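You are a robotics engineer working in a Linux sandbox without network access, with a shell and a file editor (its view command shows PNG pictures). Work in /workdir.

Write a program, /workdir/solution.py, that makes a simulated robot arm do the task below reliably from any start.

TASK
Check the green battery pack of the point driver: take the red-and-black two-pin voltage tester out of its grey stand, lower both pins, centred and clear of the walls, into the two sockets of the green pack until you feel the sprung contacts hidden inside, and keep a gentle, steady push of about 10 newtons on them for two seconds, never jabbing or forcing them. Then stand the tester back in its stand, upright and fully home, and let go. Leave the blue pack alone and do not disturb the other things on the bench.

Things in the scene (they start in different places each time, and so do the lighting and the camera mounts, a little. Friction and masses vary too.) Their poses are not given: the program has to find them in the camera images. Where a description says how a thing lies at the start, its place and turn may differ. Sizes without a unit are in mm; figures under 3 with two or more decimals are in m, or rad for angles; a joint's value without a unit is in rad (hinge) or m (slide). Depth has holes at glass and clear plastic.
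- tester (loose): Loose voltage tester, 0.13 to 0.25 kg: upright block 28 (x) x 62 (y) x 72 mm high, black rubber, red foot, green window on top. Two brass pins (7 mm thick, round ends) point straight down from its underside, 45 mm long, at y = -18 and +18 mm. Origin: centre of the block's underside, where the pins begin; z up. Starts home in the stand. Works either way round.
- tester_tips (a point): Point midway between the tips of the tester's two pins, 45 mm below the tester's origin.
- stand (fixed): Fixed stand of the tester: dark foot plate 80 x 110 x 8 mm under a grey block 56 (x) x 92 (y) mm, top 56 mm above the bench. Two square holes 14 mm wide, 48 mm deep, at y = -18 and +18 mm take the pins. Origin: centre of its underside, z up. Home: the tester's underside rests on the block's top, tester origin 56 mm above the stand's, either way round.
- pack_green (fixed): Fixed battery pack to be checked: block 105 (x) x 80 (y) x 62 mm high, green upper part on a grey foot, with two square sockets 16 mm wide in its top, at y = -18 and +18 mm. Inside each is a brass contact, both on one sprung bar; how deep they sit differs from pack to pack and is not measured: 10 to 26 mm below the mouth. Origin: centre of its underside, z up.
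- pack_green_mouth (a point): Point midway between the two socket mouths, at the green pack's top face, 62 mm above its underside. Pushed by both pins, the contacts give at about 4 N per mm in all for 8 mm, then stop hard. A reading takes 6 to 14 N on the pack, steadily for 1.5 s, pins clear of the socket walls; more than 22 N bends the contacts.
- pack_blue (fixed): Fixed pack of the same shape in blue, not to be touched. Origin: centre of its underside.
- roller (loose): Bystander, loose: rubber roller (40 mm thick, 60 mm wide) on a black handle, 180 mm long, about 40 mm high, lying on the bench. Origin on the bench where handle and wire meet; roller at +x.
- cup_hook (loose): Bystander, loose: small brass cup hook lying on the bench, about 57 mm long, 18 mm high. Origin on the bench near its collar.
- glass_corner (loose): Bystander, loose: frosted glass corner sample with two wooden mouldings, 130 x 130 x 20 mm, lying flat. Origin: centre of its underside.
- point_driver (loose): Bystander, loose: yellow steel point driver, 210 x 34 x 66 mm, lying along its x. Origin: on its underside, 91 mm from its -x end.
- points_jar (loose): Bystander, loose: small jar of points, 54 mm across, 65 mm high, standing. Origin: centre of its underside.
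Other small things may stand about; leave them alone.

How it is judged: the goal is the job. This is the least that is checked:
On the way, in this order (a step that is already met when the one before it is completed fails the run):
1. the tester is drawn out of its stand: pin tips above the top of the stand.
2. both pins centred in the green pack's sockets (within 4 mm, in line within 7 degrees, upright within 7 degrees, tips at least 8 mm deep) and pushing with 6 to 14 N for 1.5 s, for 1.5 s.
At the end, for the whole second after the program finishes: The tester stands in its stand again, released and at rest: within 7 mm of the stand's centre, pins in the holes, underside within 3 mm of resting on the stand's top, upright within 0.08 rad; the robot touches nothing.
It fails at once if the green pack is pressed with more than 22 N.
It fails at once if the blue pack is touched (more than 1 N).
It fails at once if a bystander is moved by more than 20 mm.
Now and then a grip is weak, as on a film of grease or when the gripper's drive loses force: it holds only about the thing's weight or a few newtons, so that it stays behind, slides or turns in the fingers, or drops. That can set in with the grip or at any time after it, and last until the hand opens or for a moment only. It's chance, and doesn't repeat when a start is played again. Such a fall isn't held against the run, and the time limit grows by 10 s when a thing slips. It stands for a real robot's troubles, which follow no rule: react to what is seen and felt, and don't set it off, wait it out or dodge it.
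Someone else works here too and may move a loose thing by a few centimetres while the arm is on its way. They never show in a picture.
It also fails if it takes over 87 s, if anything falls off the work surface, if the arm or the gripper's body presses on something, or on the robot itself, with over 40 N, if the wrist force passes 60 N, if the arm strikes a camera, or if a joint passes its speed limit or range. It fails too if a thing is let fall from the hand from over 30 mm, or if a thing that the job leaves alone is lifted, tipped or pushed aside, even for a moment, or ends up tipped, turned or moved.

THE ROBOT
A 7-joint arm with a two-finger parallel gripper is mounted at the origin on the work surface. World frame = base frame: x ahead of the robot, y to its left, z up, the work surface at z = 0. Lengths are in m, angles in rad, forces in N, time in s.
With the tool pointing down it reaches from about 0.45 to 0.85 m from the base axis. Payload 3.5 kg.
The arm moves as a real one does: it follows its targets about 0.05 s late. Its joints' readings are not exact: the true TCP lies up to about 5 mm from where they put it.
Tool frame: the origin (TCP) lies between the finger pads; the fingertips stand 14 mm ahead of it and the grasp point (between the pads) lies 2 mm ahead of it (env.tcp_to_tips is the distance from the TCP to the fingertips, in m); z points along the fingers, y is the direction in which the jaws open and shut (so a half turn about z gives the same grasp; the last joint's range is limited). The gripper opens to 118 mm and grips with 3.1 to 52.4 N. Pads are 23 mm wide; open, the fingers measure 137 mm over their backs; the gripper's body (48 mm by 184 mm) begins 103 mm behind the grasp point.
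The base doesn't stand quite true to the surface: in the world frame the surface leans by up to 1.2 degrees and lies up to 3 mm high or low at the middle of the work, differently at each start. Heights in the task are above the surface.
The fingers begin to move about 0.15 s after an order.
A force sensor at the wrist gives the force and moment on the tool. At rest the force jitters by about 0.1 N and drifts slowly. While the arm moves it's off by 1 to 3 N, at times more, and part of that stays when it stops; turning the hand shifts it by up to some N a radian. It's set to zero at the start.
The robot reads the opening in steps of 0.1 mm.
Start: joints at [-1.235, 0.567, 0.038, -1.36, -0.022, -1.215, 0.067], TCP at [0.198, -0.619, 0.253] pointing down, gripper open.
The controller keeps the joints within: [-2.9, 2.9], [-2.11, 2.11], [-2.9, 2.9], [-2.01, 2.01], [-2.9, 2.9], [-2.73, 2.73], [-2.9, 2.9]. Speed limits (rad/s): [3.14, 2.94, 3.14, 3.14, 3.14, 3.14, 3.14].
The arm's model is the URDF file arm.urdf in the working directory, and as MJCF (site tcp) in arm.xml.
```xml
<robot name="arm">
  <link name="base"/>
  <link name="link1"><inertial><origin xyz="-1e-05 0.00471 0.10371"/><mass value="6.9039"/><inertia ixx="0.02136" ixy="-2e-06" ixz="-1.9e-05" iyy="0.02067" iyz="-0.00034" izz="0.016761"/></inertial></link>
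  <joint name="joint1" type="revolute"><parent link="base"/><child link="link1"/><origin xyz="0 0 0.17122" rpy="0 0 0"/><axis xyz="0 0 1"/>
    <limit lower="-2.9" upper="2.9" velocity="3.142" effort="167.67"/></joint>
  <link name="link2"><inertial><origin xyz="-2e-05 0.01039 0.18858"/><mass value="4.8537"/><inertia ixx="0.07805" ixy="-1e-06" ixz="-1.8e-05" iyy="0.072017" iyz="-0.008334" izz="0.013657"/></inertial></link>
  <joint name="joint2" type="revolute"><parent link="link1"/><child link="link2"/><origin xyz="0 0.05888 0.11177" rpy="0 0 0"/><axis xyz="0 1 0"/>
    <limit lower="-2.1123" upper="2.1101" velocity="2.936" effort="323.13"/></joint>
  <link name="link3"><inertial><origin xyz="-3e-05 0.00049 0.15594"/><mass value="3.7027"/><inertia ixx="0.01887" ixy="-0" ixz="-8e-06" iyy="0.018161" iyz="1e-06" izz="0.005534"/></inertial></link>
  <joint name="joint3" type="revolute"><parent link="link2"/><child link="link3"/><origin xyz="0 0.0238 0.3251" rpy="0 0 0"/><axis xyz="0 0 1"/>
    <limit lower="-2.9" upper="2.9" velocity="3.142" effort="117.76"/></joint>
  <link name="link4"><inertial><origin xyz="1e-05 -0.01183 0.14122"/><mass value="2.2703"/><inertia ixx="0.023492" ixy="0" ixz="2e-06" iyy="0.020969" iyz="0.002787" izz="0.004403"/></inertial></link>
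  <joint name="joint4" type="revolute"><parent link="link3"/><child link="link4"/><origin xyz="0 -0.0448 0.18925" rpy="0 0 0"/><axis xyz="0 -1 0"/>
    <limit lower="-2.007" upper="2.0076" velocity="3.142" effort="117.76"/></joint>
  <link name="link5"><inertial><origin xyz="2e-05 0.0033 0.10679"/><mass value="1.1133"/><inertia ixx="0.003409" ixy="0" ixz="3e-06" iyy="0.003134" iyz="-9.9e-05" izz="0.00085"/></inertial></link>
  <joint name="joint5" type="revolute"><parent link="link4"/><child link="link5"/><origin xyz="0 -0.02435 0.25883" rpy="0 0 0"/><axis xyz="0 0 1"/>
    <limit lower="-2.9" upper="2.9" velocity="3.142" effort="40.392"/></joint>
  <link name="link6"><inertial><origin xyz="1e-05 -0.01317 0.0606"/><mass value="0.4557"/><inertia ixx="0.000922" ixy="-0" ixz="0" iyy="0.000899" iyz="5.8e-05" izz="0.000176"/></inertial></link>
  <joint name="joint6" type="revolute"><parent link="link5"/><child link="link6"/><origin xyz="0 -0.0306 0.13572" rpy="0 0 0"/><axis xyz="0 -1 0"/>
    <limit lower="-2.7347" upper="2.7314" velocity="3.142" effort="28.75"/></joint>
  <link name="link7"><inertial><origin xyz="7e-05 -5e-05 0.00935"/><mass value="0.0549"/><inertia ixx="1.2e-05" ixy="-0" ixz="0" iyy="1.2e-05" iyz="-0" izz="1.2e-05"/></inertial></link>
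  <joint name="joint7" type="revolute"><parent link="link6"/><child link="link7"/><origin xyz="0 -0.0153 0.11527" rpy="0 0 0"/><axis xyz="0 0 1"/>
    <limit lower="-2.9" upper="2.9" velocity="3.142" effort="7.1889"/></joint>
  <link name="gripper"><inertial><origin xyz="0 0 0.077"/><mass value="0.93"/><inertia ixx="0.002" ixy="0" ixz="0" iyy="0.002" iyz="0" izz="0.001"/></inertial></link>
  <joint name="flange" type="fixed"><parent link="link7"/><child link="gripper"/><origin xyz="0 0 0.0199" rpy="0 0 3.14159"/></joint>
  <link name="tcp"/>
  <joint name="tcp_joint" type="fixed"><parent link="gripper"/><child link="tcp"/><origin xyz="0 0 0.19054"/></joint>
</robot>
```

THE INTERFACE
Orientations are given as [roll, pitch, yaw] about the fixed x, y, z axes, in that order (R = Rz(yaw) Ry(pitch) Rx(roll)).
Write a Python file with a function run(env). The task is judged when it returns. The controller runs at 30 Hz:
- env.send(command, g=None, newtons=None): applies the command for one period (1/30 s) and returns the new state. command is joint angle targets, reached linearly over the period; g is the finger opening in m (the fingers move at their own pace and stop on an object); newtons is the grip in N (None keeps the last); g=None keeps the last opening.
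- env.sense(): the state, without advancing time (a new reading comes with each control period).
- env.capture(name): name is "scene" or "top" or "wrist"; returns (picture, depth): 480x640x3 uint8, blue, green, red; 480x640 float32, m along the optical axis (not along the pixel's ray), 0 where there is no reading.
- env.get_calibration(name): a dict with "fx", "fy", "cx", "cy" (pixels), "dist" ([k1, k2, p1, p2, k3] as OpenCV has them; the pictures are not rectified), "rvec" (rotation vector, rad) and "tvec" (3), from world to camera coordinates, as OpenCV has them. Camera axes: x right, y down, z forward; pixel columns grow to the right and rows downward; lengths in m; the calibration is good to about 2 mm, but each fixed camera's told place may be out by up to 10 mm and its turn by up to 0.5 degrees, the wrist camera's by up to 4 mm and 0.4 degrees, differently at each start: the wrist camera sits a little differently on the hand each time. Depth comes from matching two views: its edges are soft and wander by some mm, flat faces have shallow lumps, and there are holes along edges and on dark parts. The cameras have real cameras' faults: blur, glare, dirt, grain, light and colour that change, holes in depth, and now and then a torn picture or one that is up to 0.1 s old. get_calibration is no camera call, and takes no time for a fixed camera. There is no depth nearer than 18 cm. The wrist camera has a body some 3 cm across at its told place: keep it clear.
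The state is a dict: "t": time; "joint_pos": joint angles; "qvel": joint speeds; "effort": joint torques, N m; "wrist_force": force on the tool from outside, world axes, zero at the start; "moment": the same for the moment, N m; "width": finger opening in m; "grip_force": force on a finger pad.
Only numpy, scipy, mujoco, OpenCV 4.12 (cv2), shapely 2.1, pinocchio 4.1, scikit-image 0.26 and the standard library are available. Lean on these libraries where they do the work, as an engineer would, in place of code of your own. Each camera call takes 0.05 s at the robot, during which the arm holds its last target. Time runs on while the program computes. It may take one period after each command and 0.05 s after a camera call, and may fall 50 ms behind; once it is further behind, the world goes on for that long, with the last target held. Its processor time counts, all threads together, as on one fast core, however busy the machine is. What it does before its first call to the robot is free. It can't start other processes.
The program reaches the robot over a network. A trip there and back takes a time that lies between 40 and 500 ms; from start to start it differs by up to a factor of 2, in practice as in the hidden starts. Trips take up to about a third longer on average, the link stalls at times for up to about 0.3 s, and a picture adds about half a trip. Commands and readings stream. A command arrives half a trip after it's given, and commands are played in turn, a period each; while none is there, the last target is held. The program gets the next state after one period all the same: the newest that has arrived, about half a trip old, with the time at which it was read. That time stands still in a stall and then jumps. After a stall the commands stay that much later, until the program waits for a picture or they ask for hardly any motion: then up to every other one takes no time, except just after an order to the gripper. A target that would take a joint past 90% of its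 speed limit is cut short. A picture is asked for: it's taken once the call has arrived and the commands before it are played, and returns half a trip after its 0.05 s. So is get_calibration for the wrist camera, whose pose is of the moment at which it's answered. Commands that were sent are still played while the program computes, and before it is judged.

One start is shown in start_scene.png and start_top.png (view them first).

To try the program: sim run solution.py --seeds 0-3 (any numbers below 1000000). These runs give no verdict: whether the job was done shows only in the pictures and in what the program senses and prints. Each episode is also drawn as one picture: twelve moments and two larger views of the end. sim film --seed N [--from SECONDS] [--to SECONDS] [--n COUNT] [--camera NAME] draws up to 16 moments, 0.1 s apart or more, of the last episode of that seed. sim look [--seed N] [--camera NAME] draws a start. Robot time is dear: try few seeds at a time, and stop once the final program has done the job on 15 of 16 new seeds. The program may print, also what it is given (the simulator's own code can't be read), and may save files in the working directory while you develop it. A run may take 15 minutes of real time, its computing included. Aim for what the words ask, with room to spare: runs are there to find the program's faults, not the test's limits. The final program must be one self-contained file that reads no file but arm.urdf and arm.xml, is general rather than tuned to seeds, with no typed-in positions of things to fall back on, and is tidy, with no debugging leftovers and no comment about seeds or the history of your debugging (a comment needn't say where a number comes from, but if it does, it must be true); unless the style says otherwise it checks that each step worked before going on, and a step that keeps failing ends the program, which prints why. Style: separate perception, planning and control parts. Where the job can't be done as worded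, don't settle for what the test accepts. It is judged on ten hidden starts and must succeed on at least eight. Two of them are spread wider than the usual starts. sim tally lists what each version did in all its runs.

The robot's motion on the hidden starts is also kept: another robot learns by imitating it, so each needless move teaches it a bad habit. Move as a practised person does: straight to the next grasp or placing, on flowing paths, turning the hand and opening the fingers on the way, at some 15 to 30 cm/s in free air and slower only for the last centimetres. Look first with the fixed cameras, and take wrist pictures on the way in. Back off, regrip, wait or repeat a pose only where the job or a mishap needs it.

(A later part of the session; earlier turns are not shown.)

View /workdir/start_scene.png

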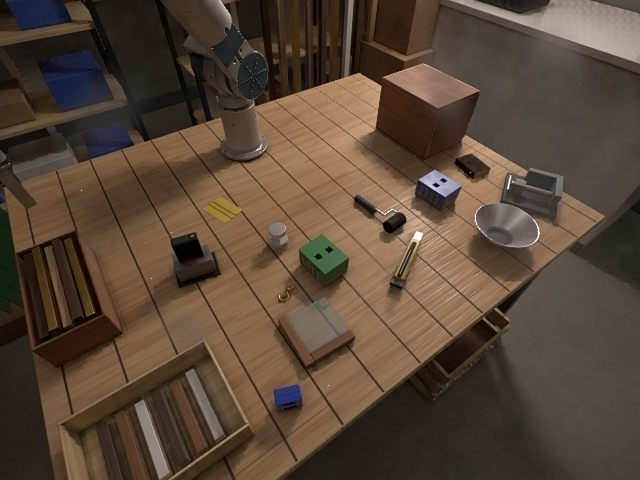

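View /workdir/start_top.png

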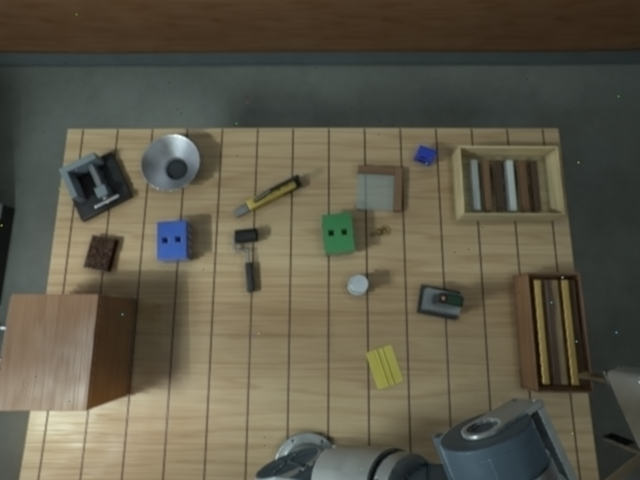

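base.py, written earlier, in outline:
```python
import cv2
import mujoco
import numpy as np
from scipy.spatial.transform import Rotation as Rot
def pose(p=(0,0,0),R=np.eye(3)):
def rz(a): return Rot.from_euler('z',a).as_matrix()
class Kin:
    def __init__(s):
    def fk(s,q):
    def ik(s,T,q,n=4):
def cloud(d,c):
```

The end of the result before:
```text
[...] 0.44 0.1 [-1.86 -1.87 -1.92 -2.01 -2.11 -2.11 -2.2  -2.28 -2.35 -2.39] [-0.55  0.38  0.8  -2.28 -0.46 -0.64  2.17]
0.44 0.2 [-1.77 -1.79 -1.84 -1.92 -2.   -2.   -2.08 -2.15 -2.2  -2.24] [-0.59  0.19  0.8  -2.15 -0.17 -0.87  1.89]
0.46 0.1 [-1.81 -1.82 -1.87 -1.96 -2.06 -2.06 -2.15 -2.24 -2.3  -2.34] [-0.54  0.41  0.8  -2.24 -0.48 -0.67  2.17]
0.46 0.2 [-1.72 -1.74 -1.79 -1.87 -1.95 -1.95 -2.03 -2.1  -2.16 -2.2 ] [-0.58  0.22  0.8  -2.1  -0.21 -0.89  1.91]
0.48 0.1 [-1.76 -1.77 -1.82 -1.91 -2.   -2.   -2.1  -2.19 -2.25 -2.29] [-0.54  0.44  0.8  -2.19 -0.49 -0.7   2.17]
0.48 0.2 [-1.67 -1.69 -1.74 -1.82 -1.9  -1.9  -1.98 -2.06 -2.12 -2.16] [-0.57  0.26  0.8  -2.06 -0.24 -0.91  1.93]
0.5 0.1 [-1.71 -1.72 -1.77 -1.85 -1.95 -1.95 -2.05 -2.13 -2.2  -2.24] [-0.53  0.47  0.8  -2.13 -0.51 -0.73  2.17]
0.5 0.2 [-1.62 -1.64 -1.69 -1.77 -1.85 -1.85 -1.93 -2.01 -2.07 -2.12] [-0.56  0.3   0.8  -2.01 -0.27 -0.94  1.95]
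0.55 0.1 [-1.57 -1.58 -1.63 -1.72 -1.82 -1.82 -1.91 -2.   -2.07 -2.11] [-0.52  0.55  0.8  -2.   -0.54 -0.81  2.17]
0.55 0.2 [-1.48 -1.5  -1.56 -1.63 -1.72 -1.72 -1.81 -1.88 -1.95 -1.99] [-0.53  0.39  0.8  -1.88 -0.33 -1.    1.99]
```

```bash
cd /workdir; cat > v5.py <<'E'
import pickle,glob
from base import *
np.set_printoptions(precision=2,suppress=True,linewidth=150)
F=sorted(glob.glob('data/q*.pkl'));D=[pickle.load(open(f,'rb')) for f in F]
K=Kin();rows=[]
for log,caps in D:
    print('top',coarse(*caps[0][2:5])[1]*1e3)
    for tag,n,im,d,c,s,q in caps[2:]:
        P=cloud(d,c);ok=d>0;Q=P[ok&(abs(P[...,2])<.03)][::7];w=np.ones(len(Q),bool)
        for t in (.012,.006,.003,.002,.002):
            A=np.c_[Q[:,:2],np.ones(len(Q))];k=np.linalg.lstsq(A[w],Q[w,2],rcond=None)[0];w=abs(A@k-Q[:,2])<t
        h=(P[...,2]-P[...,:2]@k[:2]-k[2])*1e3
        cen=np.zeros_like(ok);cen[140:330,200:380]=1
        T=K.fk(s['joint_pos']);L=(P-T[:3,3])@T[:3,:3]*1e3;f=ok&(L[...,2]<25)
        print(tag,k*1e3,'z@tcp %.1f'%((k@[*T[:2,3],1])*1e3),'sd %.2f'%((A@k-Q[:,2])[w].std()*1e3),[round(float(np.median(h[ok&cen&(abs(h-z)<5)])),1) for z in ((56,128) if 'stand' in tag else (62,) if 'pack' in tag else ())],
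          'fing',[np.percentile(L[f&(L[...,1]*sg>0)],[3,97],axis=0).T.ravel().round(1) for sg in (-1,1)] if tag=='stand1' else '')
        if tag=='stand0' and (ok&(h>150)&~f).sum()>1000:
            B=P[ok&(h>150)&~f];print('box',h[ok&~f].max(),np.percentile(h[ok&~f&(h>150)],[50,90]),T[:3,3],np.min(np.linalg.norm(B[:,:2]-T[:2,3],axis=1)))
    C={c[0]:c for c in caps};im=C['stand2'][2]
    g=(255*(im/255.)**.6).astype(np.uint8)
    rows.append(cv2.resize(g[130:410,180:450],None,fx=3.5,fy=3.5,interpolation=cv2.INTER_CUBIC))
cv2.imwrite('pics/a.png',np.vstack([np.hstack(rows[:2]),np.hstack(rows[2:])]))
E
python v5.py
```

View /workdir/pics/a.png

```text
top [ 6.89 15.76 -1.16]
w0 [ 2.53  5.81 -5.14] z@tcp -8.2 sd 0.82 [] fing 
stand0 [ 3.31 12.44 -2.42] z@tcp -6.3 sd 0.78 [55.9, 127.5] fing 
stand1 [ 4.64 11.36 -2.27] z@tcp -5.1 sd 0.78 [55.9, 127.6] fing [array([-12.4,   8.6, -66.6, -58.3,  -5.8,  17.5]), array([-12.6,   7.8,  58.5,  67.4,  -6.2,  12.1])]
stand2 [ 5.   11.43 -2.37] z@tcp -5.1 sd 0.76 [55.9, 127.5] fing 
pack0 [ 6.1  16.62 -2.32] z@tcp 2.8 sd 0.78 [62.0] fing 
pack1 [ 8.33 16.54 -2.75] z@tcp 3.9 sd 0.75 [62.1] fing 
top [18.21 -0.35 -6.97]
w0 [ 24.19   1.5  -13.21] z@tcp -9.4 sd 0.82 [] fing 
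stand0 [ 28.61   7.28 -14.38] z@tcp -0.9 sd 0.78 [56.0, 127.5] fing 
stand1 [ 28.48   7.32 -14.28] z@tcp -0.8 sd 0.78 [56.0, 127.5] fing [array([-10.4,  11.9, -67.2, -59.1,  -5.3,  17.2]), array([-8.9, 12.2, 57.9, 67.1, -5.7, 10.9])]
stand2 [ 28.63   6.1  -14.42] z@tcp -0.9 sd 0.76 [56.0, 127.5] fing 
pack0 [ 29.1    7.5  -15.72] z@tcp 2.5 sd 0.78 [61.9] fing 
pack1 [ 30.94  10.55 -16.42] z@tcp 5.1 sd 0.75 [61.9] fing 
top [-17.65   6.05   5.07]
w0 [-13.75  -6.17  10.45] z@tcp 11.6 sd 0.80 [] fing 
stand0 [-9.77  1.68 10.64] z@tcp 6.5 sd 0.77 [55.7, 127.1] fing 
stand1 [-9.98  1.69 10.7 ] z@tcp 6.5 sd 0.77 [55.7, 127.0] fing [array([-12.5,  10.5, -69.9, -61.4,  -5.6,  17.8]), array([-3.8, 10.2, 55. , 64. , -4.3, 11.8])]
stand2 [-9.73  1.14 10.52] z@tcp 6.2 sd 0.75 [55.7, 127.1] fing 
pack0 [-8.54 -0.4   9.4 ] z@tcp 4.5 sd 0.77 [61.8] fing 
pack1 [-8.59  3.22  8.51] z@tcp 3.9 sd 0.75 [61.9] fing 
top [-2.05 12.83  6.58]
w0 [6.38 7.04 4.5 ] z@tcp 1.4 sd 0.81 [] fing 
stand0 [-0.89 17.59  5.34] z@tcp 12.4 sd 0.76 [55.7, 127.0] fing 
box 173.7843228603901 [161.09 169.37] [0.5  0.43 0.21] 0.06453177036342202
stand1 [-1.   17.62  5.4 ] z@tcp 12.4 sd 0.76 [55.7, 126.9] fing [array([  -3.9,   97. , -137.3,  -58.4,   -2.8,   24.4]), array([-11.1,   9.6,  58.7,  67.5,  -6.8,   9.6])]
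stand2 [-1.11 17.71  5.24] z@tcp 12.3 sd 0.75 [55.8, 127.0] fing 
pack0 [12.69 12.98  0.56] z@tcp 7.8 sd 0.77 [61.6] fing 
pack1 [11.82 12.29  0.86] z@tcp 8.1 sd 0.75 [61.7] fing
```

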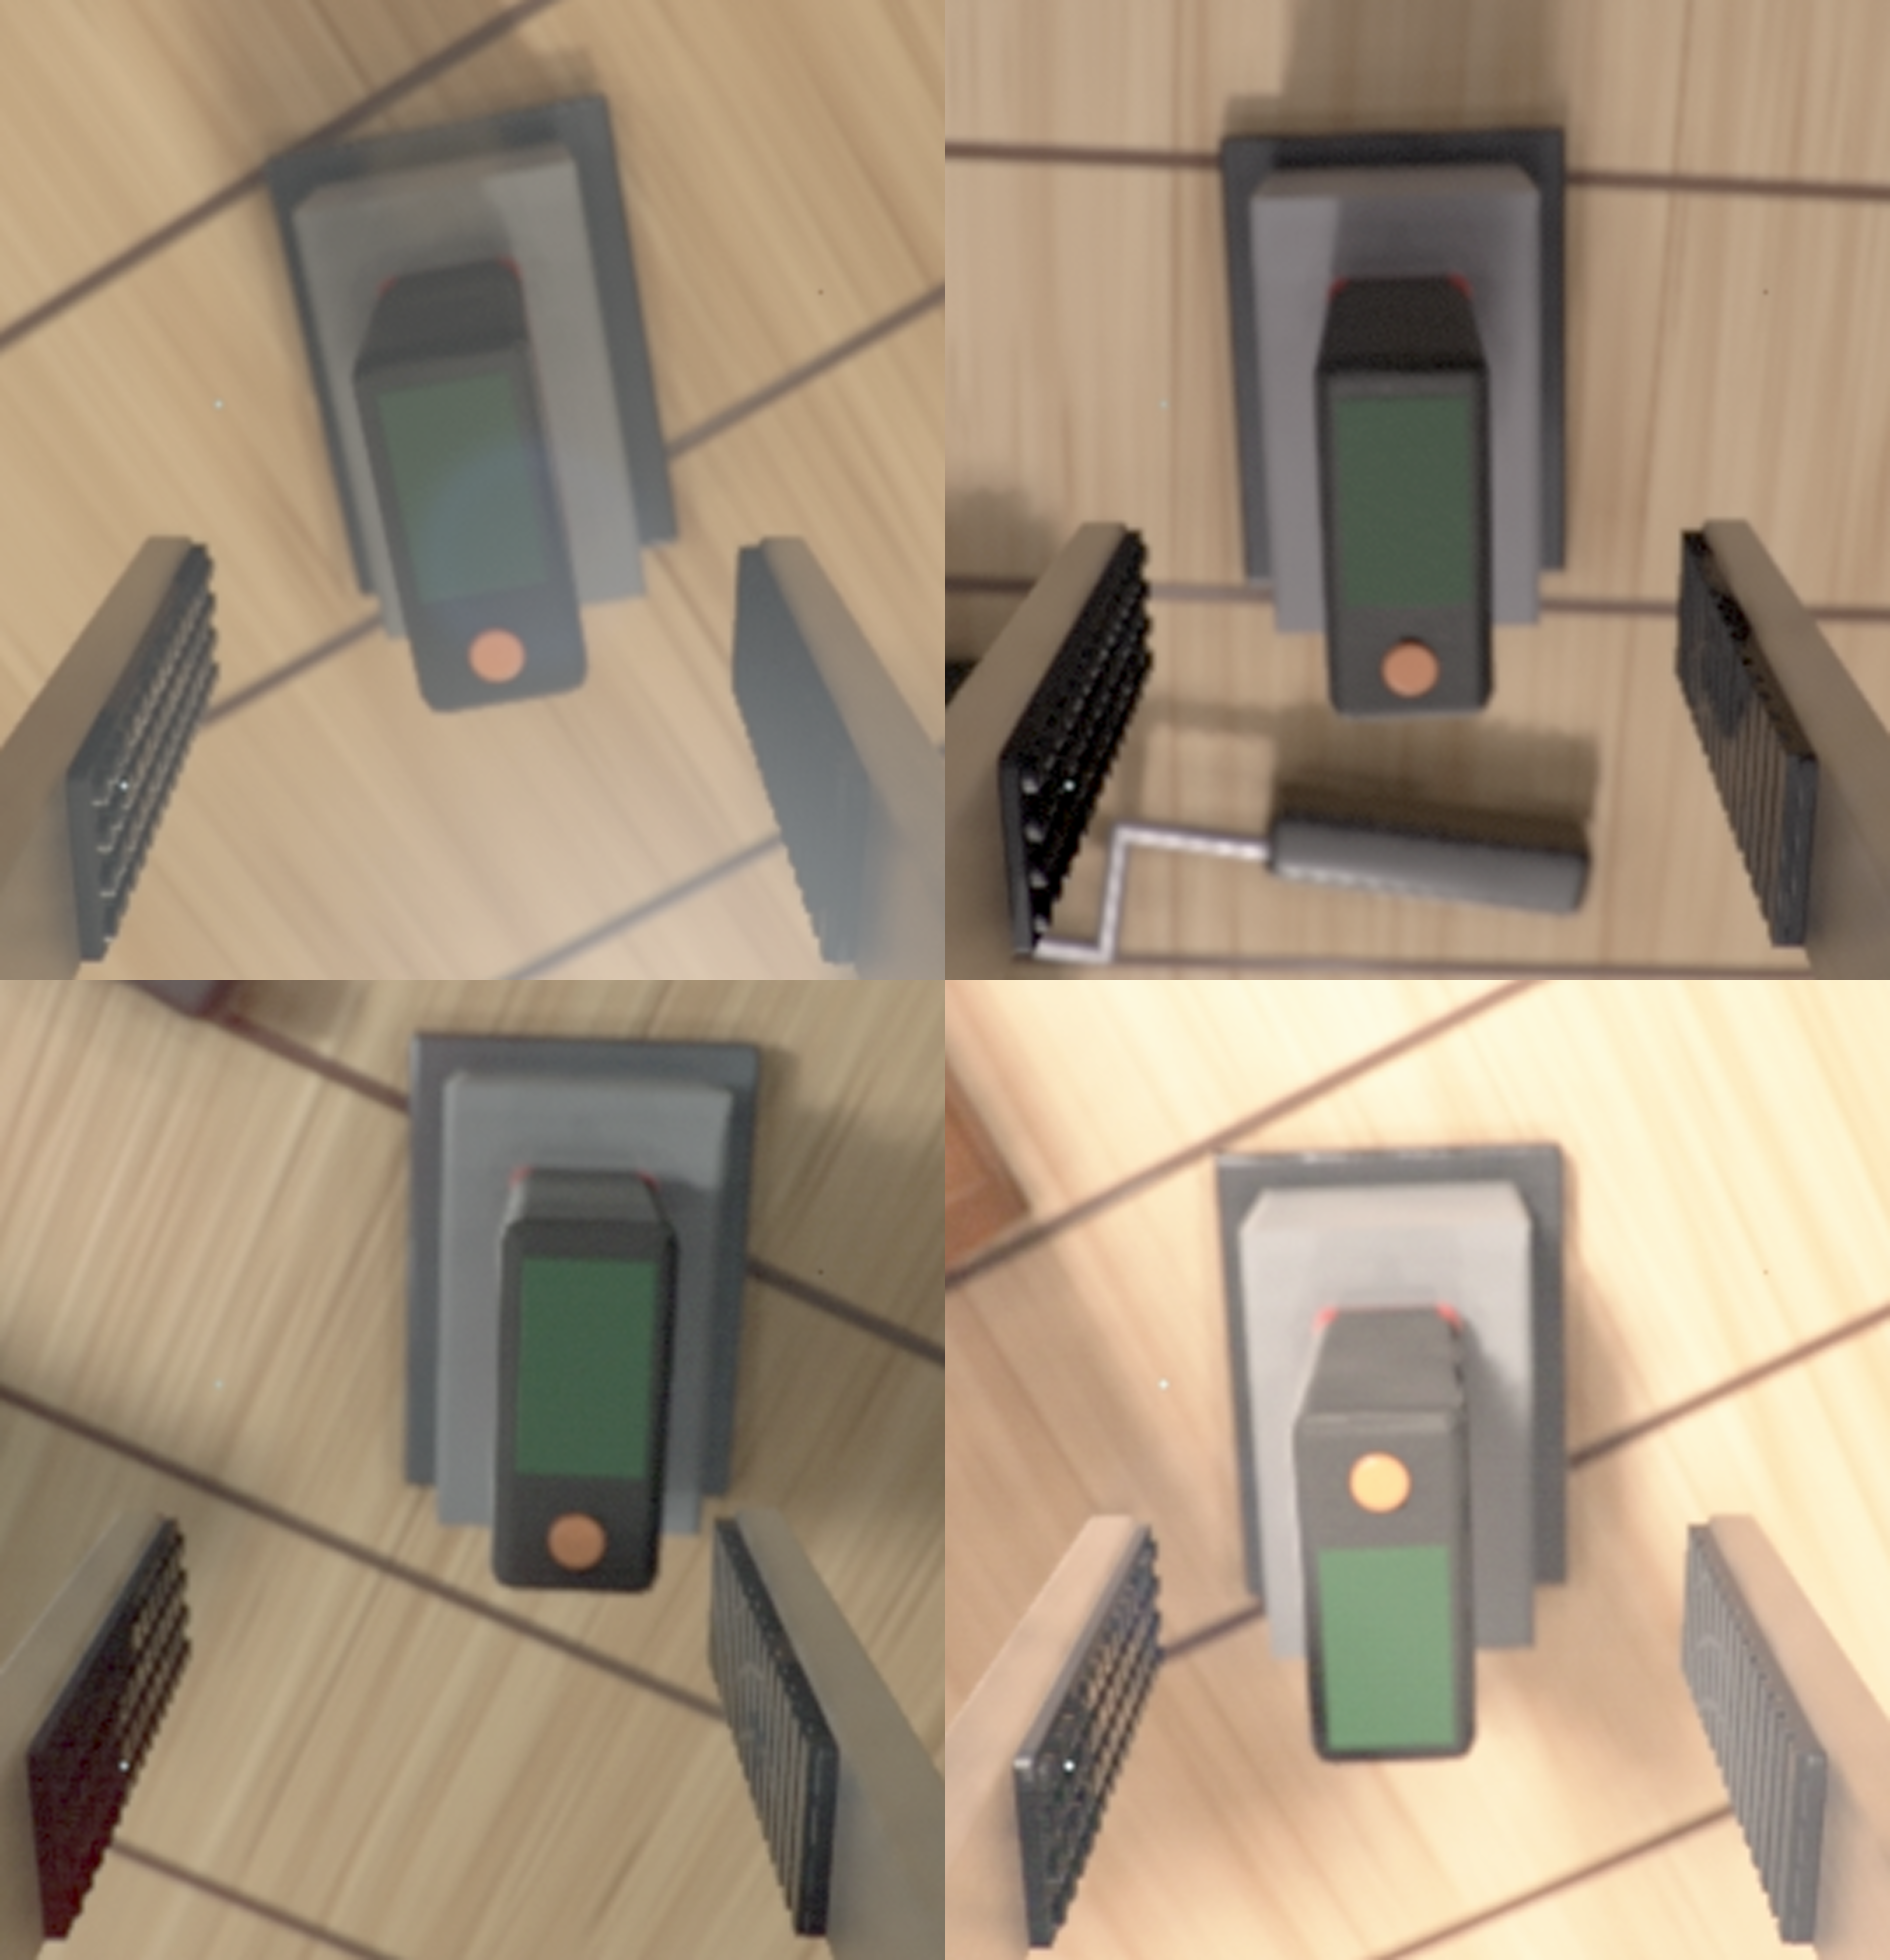

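```bash
cd /workdir; cat > v6.py <<'E'
import pickle,glob
from base import *
np.set_printoptions(precision=3,suppress=True,linewidth=150)
for k in range(6):
    x=pickle.load(open(f'data/p{k}.pkl','rb'))
    for n in ('top','scene'):
        im,d,c=x[n][0];o,kk=coarse(im,d,c);P=cloud(d,c);h=P[...,2]-P[...,:2]@kk[:2]-kk[2]
        m=(d>0)&(P[...,1]>.45)&(h>.18)&(h<.25)&(P[...,0]<.6)&(P[...,0]>0.1)&(P[...,1]<.75)
        print(n,np.median(h[m]),cv2.boxPoints(cv2.minAreaRect(P[m][:,:2].astype(np.float32))).ravel(),o.get('stand'))
K=Kin()
log,caps=pickle.load(open('data/q9261.pkl','rb'))
tag,n,im,d,c,s,q=caps[3];P=cloud(d,c);T=K.fk(s['joint_pos']);L=(P-T[:3,3])@T[:3,:3]
m=(d>0)&(P[...,2]>.08)&(P[...,2]<.17)&(L[...,1]<-.04);B=L[m];print(B[np.argsort(-B[:,1])[:200:40]])
E
python v6.py; for s in 10 11 12 13 14 15; do sim look --seed $s --camera top; done
```

```text
top 0.1998144575054447 [0.167 0.709 0.169 0.476 0.429 0.478 0.427 0.711] (0.47633517456054686, -0.015371604919433594, np.float64(0.06113173514049475))
scene 0.19896995835979925 [0.136 0.485 0.425 0.483 0.427 0.723 0.138 0.725] None
top 0.20032144487312986 [0.174 0.715 0.176 0.486 0.44  0.487 0.439 0.716] (0.42610736083984374, -0.4264598693847656, np.float64(-0.5464409080049901))
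scene 0.19913494695843154 [0.145 0.49  0.431 0.489 0.432 0.73  0.147 0.731] None
top 0.20071683437687024 [0.162 0.72  0.164 0.496 0.428 0.499 0.425 0.723] (0.4325626220703125, 0.08711590576171875, np.float64(0.44470302777886506))
scene 0.19928415043699785 [0.15  0.717 0.152 0.479 0.442 0.48  0.441 0.719] None
top 0.1998602550418643 [0.175 0.684 0.181 0.481 0.446 0.489 0.439 0.692] (0.5019404602050781, 0.4285651550292969, np.float64(-0.46060702633465467))
scene 0.19870944396657897 [0.145 0.48  0.435 0.48  0.435 0.725 0.146 0.726] None
top 0.19954784403008283 [0.169 0.712 0.171 0.485 0.434 0.487 0.432 0.714] (0.6017896118164062, -0.22720416259765625, np.float64(-0.4287367112535674))
scene 0.20047806717006073 [0.133 0.725 0.139 0.485 0.429 0.492 0.423 0.732] None
top 0.19880018553689824 [0.173 0.483 0.434 0.483 0.434 0.705 0.173 0.705] (0.580843994140625, 0.29567770385742187, np.float64(-0.17528420294294422))
scene 0.19918527704976402 [0.155 0.712 0.16  0.473 0.432 0.479 0.427 0.718] None
[[-0.015 -0.07   0.043]
 [ 0.026 -0.09   0.072]
 [ 0.025 -0.091  0.109]
 [ 0.023 -0.091  0.041]
 [ 0.026 -0.091  0.069]]
picture: /workdir/pics/look_1.png
picture: /workdir/pics/look_2.png
picture: /workdir/pics/look_3.png
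picture: /workdir/pics/look_4.png
picture: /workdir/pics/look_5.png
picture: /workdir/pics/look_6.png
```

```bash
cd /workdir; cat > part1.py <<'E'
"""Check the green battery pack with the two-pin voltage tester and put the tester back.

Parts: the things' shapes, perception, planning, control, and the job that ties them together.
Poses are 4x4 matrices; lengths are in m, angles in rad, forces in N.
"""
from dataclasses import dataclass
from itertools import product

import cv2
import mujoco
import numpy as np
from scipy.optimize import least_squares
from scipy.spatial.transform import Rotation

cv2.setNumThreads(1)

MM = 1e-3
DEG = np.pi / 180
PERIOD = 1 / 30


class Failure(Exception):
    """A step cannot be done; ends the program."""


class Dropped(Exception):
    """The tester is no longer between the fingers."""


def pose(position=(0, 0, 0), rotation=np.eye(3)):
    matrix = np.eye(4)
    matrix[:3, :3], matrix[:3, 3] = rotation, position
    return matrix


def turn(rotvec):
    return cv2.Rodrigues(np.array(rotvec, float))[0]


def step(x=0.0, y=0.0, z=0.0, rx=0.0, ry=0.0, rz=0.0):
    return pose((x, y, z), turn((rx, ry, rz)))


def inverse(matrix):
    return pose(-matrix[:3, :3].T @ matrix[:3, 3], matrix[:3, :3].T)


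def apply(matrix, points):
    return np.asarray(points) @ matrix[:3, :3].T + matrix[:3, 3]


def lean(a, b):
    """Angle between the z axes of two poses."""
    return np.arccos(np.clip(a[:3, 2] @ b[:3, 2], -1, 1))


# ------------------------------------------------------------------------------------ shapes

def block(size_x, size_y, bottom, top, x=0.0, y=0.0):
    """Box as (low corner, high corner), from figures in mm."""
    return MM * np.array([[x - size_x / 2, y - size_y / 2, bottom],
                          [x + size_x / 2, y + size_y / 2, top]])


def rectangle(size_x, size_y, z, y=0.0):
    """The four edges of a level rectangle, from figures in mm."""
    corners = MM * np.array([[sx * size_x / 2, y + sy * size_y / 2, z]
                             for sx, sy in ((1, 1), (-1, 1), (-1, -1), (1, -1))])
    return list(zip(corners, np.roll(corners, -1, axis=0)))


def outline(box, eye):
    """The edges that bound a box's image as seen from the point eye."""
    facing = np.array([eye < box[0], eye > box[1]])
    edges = []
    for (a, b, along), i, j in product(((0, 1, 2), (1, 2, 0), (2, 0, 1)), (0, 1), (0, 1)):
        if facing[i, a] != facing[j, b]:
            ends = np.zeros((2, 3))
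            ends[:, a], ends[:, b], ends[:, along] = box[i, a], box[j, b], box[:, along]
            edges.append(ends)
    return edges


STAND_TOP, PACK_TOP, TESTER_TOP = 56 * MM, 62 * MM, 72 * MM
TESTER_THICKNESS, TESTER_WIDTH, PIN_LENGTH = 28 * MM, 62 * MM, 45 * MM
CONTACT_DEPTHS = (10 * MM, 26 * MM)
CONTACT_STIFFNESS = 4 / MM

STAND = [block(80, 110, 0, 8), block(56, 92, 8, 56)]
PACK = [block(105, 80, 0, 62)]
TESTER = [block(28, 62, 0, 72)]
TESTER_IN_STAND = STAND + [block(28, 62, 56, 128)]
HOME = step(z=STAND_TOP)
HALF_TURN = step(rz=np.pi)


def hand_shape(opening):
    """Fingers and body in the tool frame."""
    side = opening / MM / 2 + 8
    return [block(25, 16, -101, 14, y=-side), block(25, 16, -101, 14, y=side),
            block(48, 184, -160, -101)]


def stand_edges(eye):
    return rectangle(80, 110, 8) + outline(STAND[1], eye)


def pack_edges(eye):
    return rectangle(105, 80, 62) + rectangle(16, 16, 62, y=-18) + rectangle(16, 16, 62, y=18)


def tester_edges(eye):
    """Outline of the rounded block, the window, and the lamp (measured in wrist pictures)."""
    edges = outline(block(28, 62, 0, 70), eye)
    if eye[2] > TESTER_TOP + 30 * MM:
        angles = np.linspace(0, 2 * np.pi, 9)
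        lamp = MM * np.c_[4.3 * np.cos(angles), 22 + 4.3 * np.sin(angles), np.full(9, 73)]
        edges += rectangle(22, 36, 72, y=-8) + list(zip(lamp[:-1], lamp[1:]))
    return edges


# -------------------------------------------------------------------------------- perception

class Camera:
    """Lens model, with the viewing ray of every second pixel."""

    def __init__(self, calibration):
        c = calibration
        self.matrix = np.array([[c["fx"], 0, c["cx"]], [0, c["fy"], c["cy"]], [0, 0, 1]])
        self.distortion = np.asarray(c["dist"], float)
        self.pose = inverse(pose(np.ravel(c["tvec"]), turn(c["rvec"])))
        pixels = np.mgrid[0:640:2, 0:480:2].T.astype(np.float32)
        rays = cv2.undistortPoints(pixels.reshape(-1, 1, 2), self.matrix, self.distortion)
        self.rays = np.dstack([rays.reshape(pixels.shape), np.ones(pixels.shape[:2])])

    def project(self, points):
        """Pixels of points in the camera frame; these lenses distort radially only."""
        flat = points[..., :2] / points[..., 2:]
        r2 = (flat ** 2).sum(-1, keepdims=True)
        k1, k2, _, _, k3 = self.distortion
        flat = flat * (1 + r2 * (k1 + r2 * (k2 + r2 * k3)))
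        return flat * self.matrix.diagonal()[:2] + self.matrix[:2, 2]


class View:
    """One picture, with its depth as world points and as heights above the bench."""

    def __init__(self, camera, camera_pose, picture, depth):
        self.camera, self.eye, self.from_world = camera, camera_pose[:3, 3], inverse(camera_pose)
        self.picture = picture
        depth = depth[::2, ::2]
        self.valid = depth > 0
        self.points = apply(camera_pose, (camera.rays * depth[..., None]).reshape(-1, 3))
        self.points = self.points.reshape(camera.rays.shape)
        self.pixel_area = (2 * depth / camera.matrix[0, 0]) ** 2
        self.bench = self._fit_bench()
        self.height = np.where(self.valid, self.points @ (*-self.bench[:2], 1) - self.bench[2], -1)
        self.hand = []

    def _fit_bench(self):
        """Coefficients (a, b, c) of the bench plane z = a x + b y + c."""
        points = self.points[::3, ::3][self.valid[::3, ::3]]
        points = points[(np.abs(points[:, 2]) < 40 * MM) & (points[:, 0] > 0.15)]
        if len(points) < 200:
            raise Failure("the bench is not in view")
        rows = np.c_[points[:, :2], np.ones(len(points))]
        plane = np.array([0, 0, np.median(points[:, 2])])
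        for share in (80, 70, 70, 70, 70):
            error = np.abs(rows @ plane - points[:, 2])
            keep = error <= np.percentile(error, share)
            plane = np.linalg.lstsq(rows[keep], points[keep, 2], rcond=None)[0]
        return plane

    def on_bench(self, x, y, yaw):
        a, b, c = self.bench
        return pose((x, y, a * x + b * y + c), turn((b, -a, 0)) @ turn((0, 0, yaw)))

    def project(self, points):
        return self.camera.project(apply(self.from_world, points))

    def near(self, position, radius):
        offset = self.points[..., :2] - position[:2]
        return self.valid & (offset[..., 0] ** 2 + offset[..., 1] ** 2 < radius ** 2)

    def blobs(self, mask, least_area):
        """Points of each connected part of the mask that covers at least the given area."""
        closed = cv2.morphologyEx(mask.astype(np.uint8), cv2.MORPH_CLOSE, np.ones((3, 3)))
        labels = cv2.connectedComponents(closed)[1][mask]
        areas, points = np.bincount(labels, self.pixel_area[mask]), self.points[mask]
        return [points[labels == i] for i in np.flatnonzero(areas >= least_area)]

    def hidden(self, points, solids):
        """Which points lie behind one of the solids, given as (pose, boxes, margin)."""
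        hidden = np.zeros(len(points), bool)
        for where, boxes, margin in solids:
            eye = apply(inverse(where), self.eye)
            rays = apply(inverse(where), points) - eye + 1e-12
            for box in boxes:
                a, b = (box[0] - margin - eye) / rays, (box[1] + margin - eye) / rays
                enter, leave = np.minimum(a, b).max(1), np.maximum(a, b).min(1)
                hidden |= (enter < leave) & (enter < 1) & (leave > 0)
        return hidden


def thin(points, count):
    return points[::max(1, len(points) // count)]


def footprint(points):
    """Centre, long side, short side and heading of the long side of the points, from above."""
    centre, (a, b), angle = cv2.minAreaRect((points[:, :2] / MM).astype(np.float32))
    return MM * np.array(centre), MM * max(a, b), MM * min(a, b), (angle + 90 * (a < b)) * DEG


def distance_to(boxes, points):
    """Signed distance from the points to the union of the boxes."""
    boxes = np.array(boxes)[:, None]
    beyond = np.maximum(boxes[..., 0, :] - points, points - boxes[..., 1, :])
    return (np.linalg.norm(np.maximum(beyond, 0), axis=2) + np.minimum(beyond.max(2), 0)).min(0)


def fit_depth(view, boxes, centre, yaws):
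    """Pose of boxes standing on the bench, and the share of raised points that they explain."""
    reach = np.linalg.norm(boxes[0][1, :2]) + 10 * MM
    nearby = view.near(centre, reach) & (view.height < boxes[-1][1, 2] + 30 * MM)
    raised = thin(view.points[nearby & (view.height > 20 * MM)], 250)
    points = np.vstack([raised, thin(view.points[nearby & (view.height < 5 * MM)], 100)])
    solid = boxes + [block(2000, 2000, -100, 0), boxes[0] - [[0, 0, 0.1], [0, 0, 0]]]

    def misfit(p):
        return distance_to(solid, apply(inverse(view.on_bench(*p)), points)) / MM

    yaw = min(yaws, key=lambda yaw: np.abs(misfit((*centre, yaw))).mean())
    fit = least_squares(misfit, (*centre, yaw), loss="cauchy", f_scale=3, x_scale=(1, 1, 30),
                        ftol=1e-3, max_nfev=15)
    return view.on_bench(*fit.x), np.mean(np.abs(fit.fun[:len(raised)]) < 6)


def best_fit(fits):
    where, share = max(fits, key=lambda fit: fit[1], default=(None, 0))
    return where if share > 0.7 else None


def find_stand(view, region):
    """Rough pose of the stand, known by the tester's top standing out of it."""
    fits = []
    for blob in view.blobs(region & (view.height > 85 * MM) & (view.height < 0.17), 4e-4):
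        centre, length, _, _ = footprint(blob)
        if 35 * MM < length < 100 * MM:
            fits.append(fit_depth(view, TESTER_IN_STAND, centre, np.arange(0, 180, 10) * DEG))
    return best_fit(fits)


def find_pack(view, region):
    """Rough pose of the green pack, known by its colour, height and size."""
    blue, green, red = cv2.split(cv2.blur(view.picture, (3, 3))[::2, ::2].astype(np.float32))
    is_green = green > 1.08 * np.maximum(red, blue) + 2
    fits = []
    for blob in view.blobs(region & is_green & (np.abs(view.height - PACK_TOP) < 14 * MM), 2e-3):
        centre, length, _, heading = footprint(blob)
        if 70 * MM < length < 135 * MM:
            fits.append(fit_depth(view, PACK, centre, (heading, heading + np.pi / 2)))
    return best_fit(fits)


def edge_pieces(view, edges_of, where, solids):
    """The visible edges, cut into short pieces: their ends in the thing's frame, (n, 2, 3)."""
    pieces = []
    for a, b in edges_of(apply(inverse(where), view.eye)):
        length = np.linalg.norm(b - a)
        corner = min(3 * MM / length, 0.15)
        cuts = a + np.outer(np.linspace(corner, 1 - corner, 2 + int(length / (8 * MM))), b - a)
        pieces += zip(cuts[:-1], cuts[1:])
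    pieces = np.array(pieces)
    ends = apply(where, pieces.reshape(-1, 3))
    pixels = view.project(ends)
    unseen = view.hidden(ends, solids) | (np.abs(pixels - (320, 240)) > (310, 230)).any(1)
    return pieces[~unseen.reshape(-1, 2).any(1)]


def trace_edges(view, ends, reach):
    """Look across each projected piece for the nearest strong change of colour.

    Returns the pixels found, the pieces' normals, and a weight from 0 to 1 for the contrast.
    """
    along = ends[:, 1] - ends[:, 0]
    normals = along[:, ::-1] * (1, -1) / (np.linalg.norm(along, axis=1, keepdims=True) + 1e-9)
    offsets = np.arange(-reach - 1.5, reach + 1.6, 0.5)
    bases = ends[:, :1] + np.linspace(0, 1, 7)[:, None] * along[:, None]
    grid = bases[:, :, None] + offsets[:, None] * normals[:, None, None]
    samples = cv2.remap(view.picture, grid.reshape(-1, len(offsets), 2).astype(np.float32), None,
                        cv2.INTER_LINEAR, borderMode=cv2.BORDER_REPLICATE)
    colours = samples.reshape(len(ends), 7, -1, 3).mean(1, dtype=np.float32) / 255
    profile = cv2.cvtColor(colours, cv2.COLOR_BGR2Lab)
    change = np.linalg.norm(profile[:, 4:] - profile[:, :-4], axis=2)
    inner, offsets = change[:, 1:-1], offsets[3:-3]
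    peaks = inner * (inner >= change[:, :-2]) * (inner >= change[:, 2:])
    rows, best = np.arange(len(ends)), np.argmax(peaks / (1 + (offsets / reach) ** 2), axis=1)
    before, peak, after = (change[rows, best + i] for i in range(3))
    found = offsets[best] + 0.25 * np.clip((after - before) / (2 * peak - before - after + 1e-6), -1, 1)
    weights = np.clip((peaks[rows, best] - 1.5) / 5, 0, 1)
    return ends.mean(1) + found[:, None] * normals, normals, weights


def fit_edges(view, edges_of, boxes, guess, spread, others=(), pivot=np.eye(4), reaches=(6, 3, 2)):
    """Refine a pose until the thing's edges lie on the picture's.

    spread is the doubt in the guess along and about the axes of the frame pivot.
    Returns the pose and the share of edge pieces that were matched.
    """
    def moved(p):
        return guess @ pivot @ step(*(p * spread)) @ inverse(pivot)

    def misfit(p):
        across = ((view.project(apply(moved(p), middles)) - pixels) * normals).sum(1)
        return np.r_[across * weights, 0.3 * p]

    pieces = edge_pieces(view, edges_of, guess, [(guess, boxes, -2.5 * MM), *view.hand, *others])
    if len(pieces) < 10:
        return guess, 0.0
    middles, p = pieces.mean(1), np.zeros(6)
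    for reach in reaches:
        pixels, normals, weights = trace_edges(view, view.project(apply(moved(p), pieces)), reach)
        fit = least_squares(misfit, p, loss="cauchy", f_scale=reach / 3, ftol=1e-3, max_nfev=8)
        p = fit.x
    return moved(p), np.mean((np.abs(fit.fun[:-6]) < 1.2 * weights) & (weights > 0.2))


ON_BENCH = np.array([4 * MM, 4 * MM, 0.3 * MM, 0.02 * DEG, 0.02 * DEG, 4 * DEG])
E
cat > t1.py <<'E'
import pickle,glob,time
from part1 import *
from base import Kin
np.set_printoptions(precision=2,suppress=True,linewidth=150)
def ps(T): return 'None' if T is None else '(%.1f %.1f %.1f | %.2f)'%(*(T[:3,3]*1e3),(np.degrees(np.arctan2(T[1,0],T[0,0]))+90)%180-90)
def mk(im,d,c): C=Camera(c);return View(C,C.pose,im,d)
for k in range(6):
    x=pickle.load(open(f'data/p{k}.pkl','rb'))
    for n in ('top','scene'):
        t=time.process_time();v=mk(*x[n][0]);r=v.near(np.zeros(2),.9);print(n,ps(find_stand(v,r)),ps(find_pack(v,r)),round(time.process_time()-t,3))
K=Kin();tiles=[]
for f in sorted(glob.glob('data/q*.pkl')):
    log,caps=pickle.load(open(f,'rb'));print(f)
    for tag,n,im,d,c,s,q in caps[3:]:
        t=time.process_time();v=mk(im,d,c);T=K.fk(s['joint_pos']);v.hand=[(T,hand_shape(s['width']),3*MM)];r=v.near(T[:3,3],.15)
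        if 'stand' in tag:
            a=find_stand(v,r);b,sh=fit_edges(v,stand_edges,STAND,a,ON_BENCH,[(a@HOME,TESTER,2*MM)])
            e,s2=max([fit_edges(v,tester_edges,TESTER,b@HOME@h,ON_BENCH) for h in (np.eye(4),HALF_TURN)],key=lambda x:x[1])
            print(tag,ps(a),ps(b),sh,ps(inverse(b)@e),s2,round(time.process_time()-t,3))
            if tag=='stand2':
                g=np.mgrid[-20:20:.1,-40:40:.1].T;P=np.dstack([g*MM,np.full(g.shape[:2],.072)])
                if (inverse(b)@e)[0,0]<0:b=b@HALF_TURN
                px=v.project(apply(b@HOME,P)).astype(np.float32);o=cv2.remap((255*(im/255.)**.6).astype(np.uint8),px,None,cv2.INTER_CUBIC)
                o[::50,::4]=255;o[::4,::50]=255;tiles.append(o)
        else:
            a=find_pack(v,r);b,sh=fit_edges(v,pack_edges,PACK,a,ON_BENCH);print(tag,ps(a),ps(b),sh,round(time.process_time()-t,3))
cv2.imwrite('pics/a.png',np.hstack(tiles))
E
OMP_NUM_THREADS=1 python t1.py
```

View /workdir/pics/a.png

```text
top (476.2 -15.5 1.6 | 3.67) (620.2 219.5 4.2 | -15.56) 0.053
scene (473.0 -7.7 -10.0 | 4.76) (616.6 227.8 -6.4 | -14.08) 0.047
top (432.8 -424.6 -4.3 | -20.85) (540.7 128.1 4.4 | -20.99) 0.048
scene (418.6 -416.4 -11.5 | -23.22) (525.4 135.0 0.8 | -21.76) 0.048
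top None (612.7 212.5 -4.4 | -5.86) 0.027
scene (444.2 70.2 1.6 | 24.33) (622.3 196.2 -0.8 | -4.67) 0.044
top (495.0 418.4 10.7 | -23.10) (655.8 -40.3 4.8 | 10.03) 0.042
scene None (646.7 -42.1 14.0 | 10.57) 0.027
top (595.8 -224.7 -6.6 | -24.21) (521.9 -40.9 -6.0 | -14.64) 0.037
scene (595.0 -219.0 6.6 | -21.56) (518.2 -42.3 7.5 | -14.93) 0.044
top (578.9 296.3 6.5 | -8.63) (514.3 -223.2 -2.4 | -20.66) 0.04
scene (576.6 294.1 5.3 | -8.94) (516.5 -229.5 -1.4 | -20.60) 0.041
data/q0062.pkl
stand0 (427.0 -421.1 -6.2 | -21.05) (427.2 -420.8 -9.5 | -20.89) 0.9885057471264368 (-0.5 -3.7 46.7 | -0.24) 0.9090909090909091 0.223
stand1 (428.7 -422.6 -5.1 | -20.20) (428.2 -422.1 -8.2 | -20.71) 0.9770114942528736 (-0.6 -3.7 46.4 | -0.22) 0.8939393939393939 0.087
stand2 (428.1 -422.7 -5.1 | -20.79) (428.0 -422.6 -8.1 | -20.79) 0.9770114942528736 (-0.4 -3.5 48.9 | -0.18) 0.8333333333333334 0.085
pack0 (533.7 132.1 3.1 | -20.26) (532.9 133.5 2.4 | -20.11) 0.9642857142857143 0.043
pack1 (534.2 131.6 3.9 | -20.46) (534.4 131.6 3.7 | -20.18) 1.0 0.04
data/q6489.pkl
stand0 (480.7 -7.6 -0.7 | 5.79) (481.3 -7.5 -4.3 | 4.64) 0.9885057471264368 (-0.2 4.4 45.8 | -0.06) 0.9090909090909091 0.082
stand1 (480.6 -7.9 -0.6 | 4.41) (481.3 -7.7 -3.9 | 4.68) 1.0 (-0.2 4.2 46.0 | -0.12) 0.9090909090909091 0.084
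stand2 (479.3 -8.8 -0.8 | 6.07) (481.1 -8.4 -3.9 | 4.68) 0.9885057471264368 (-0.2 4.4 46.9 | -0.03) 0.8939393939393939 0.084
pack0 (623.6 229.2 4.1 | -15.50) (624.2 229.5 3.8 | -15.24) 0.9056603773584906 0.036
pack1 (622.6 228.8 5.3 | -14.96) (624.3 228.6 5.3 | -15.18) 1.0 0.039
data/q7544.pkl
stand0 (447.4 77.8 6.4 | 25.56) (447.4 77.7 1.9 | 23.77) 0.8390804597701149 (-0.2 2.1 48.6 | -0.05) 0.8484848484848485 0.086
stand1 (446.4 77.1 6.4 | 23.77) (447.4 77.5 1.8 | 23.80) 0.8390804597701149 (-0.2 2.0 49.1 | -0.20) 0.8484848484848485 0.09
stand2 (445.8 76.0 6.3 | 26.47) (447.2 77.1 1.3 | 23.76) 0.8902439024390244 (-0.6 2.4 49.3 | 0.24) 0.8636363636363636 0.085
pack0 (628.3 200.9 4.0 | -3.21) (628.9 201.4 2.8 | -3.76) 1.0 0.039
pack1 (627.3 199.9 3.8 | -3.07) (628.1 200.8 2.4 | -3.62) 1.0 0.041
data/q9261.pkl
stand0 (489.7 418.5 12.2 | -24.39) (488.8 418.8 10.2 | -24.62) 0.9885057471264368 (-0.1 6.7 42.4 | -0.72) 0.8181818181818182 0.115
stand1 (489.7 418.3 12.2 | -24.33) (488.9 418.7 10.1 | -24.54) 0.9885057471264368 (-0.2 6.6 42.8 | -0.84) 0.8484848484848485 0.111
stand2 (490.1 418.1 12.1 | -23.86) (488.9 418.6 10.1 | -24.58) 0.9885057471264368 (-0.1 6.5 44.5 | -0.90) 0.7878787878787878 0.113
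pack0 (656.0 -38.0 8.4 | 9.75) (655.8 -36.9 5.9 | 10.87) 1.0 0.043
pack1 (656.0 -37.0 8.1 | 10.22) (656.0 -35.9 6.8 | 11.26) 1.0 0.041
/workdir/part1.py:233: RuntimeWarning: Mean of empty slice.
  yaw = min(yaws, key=lambda yaw: np.abs(misfit((*centre, yaw))).mean())
numpy/_core/_methods.py:144: RuntimeWarning: invalid value encountered in scalar divide
  ret = ret.dtype.type(ret / rcount)
numpy/_core/fromnumeric.py:3860: RuntimeWarning: Mean of empty slice.
  return _methods._mean(a, axis=axis, dtype=dtype,
```

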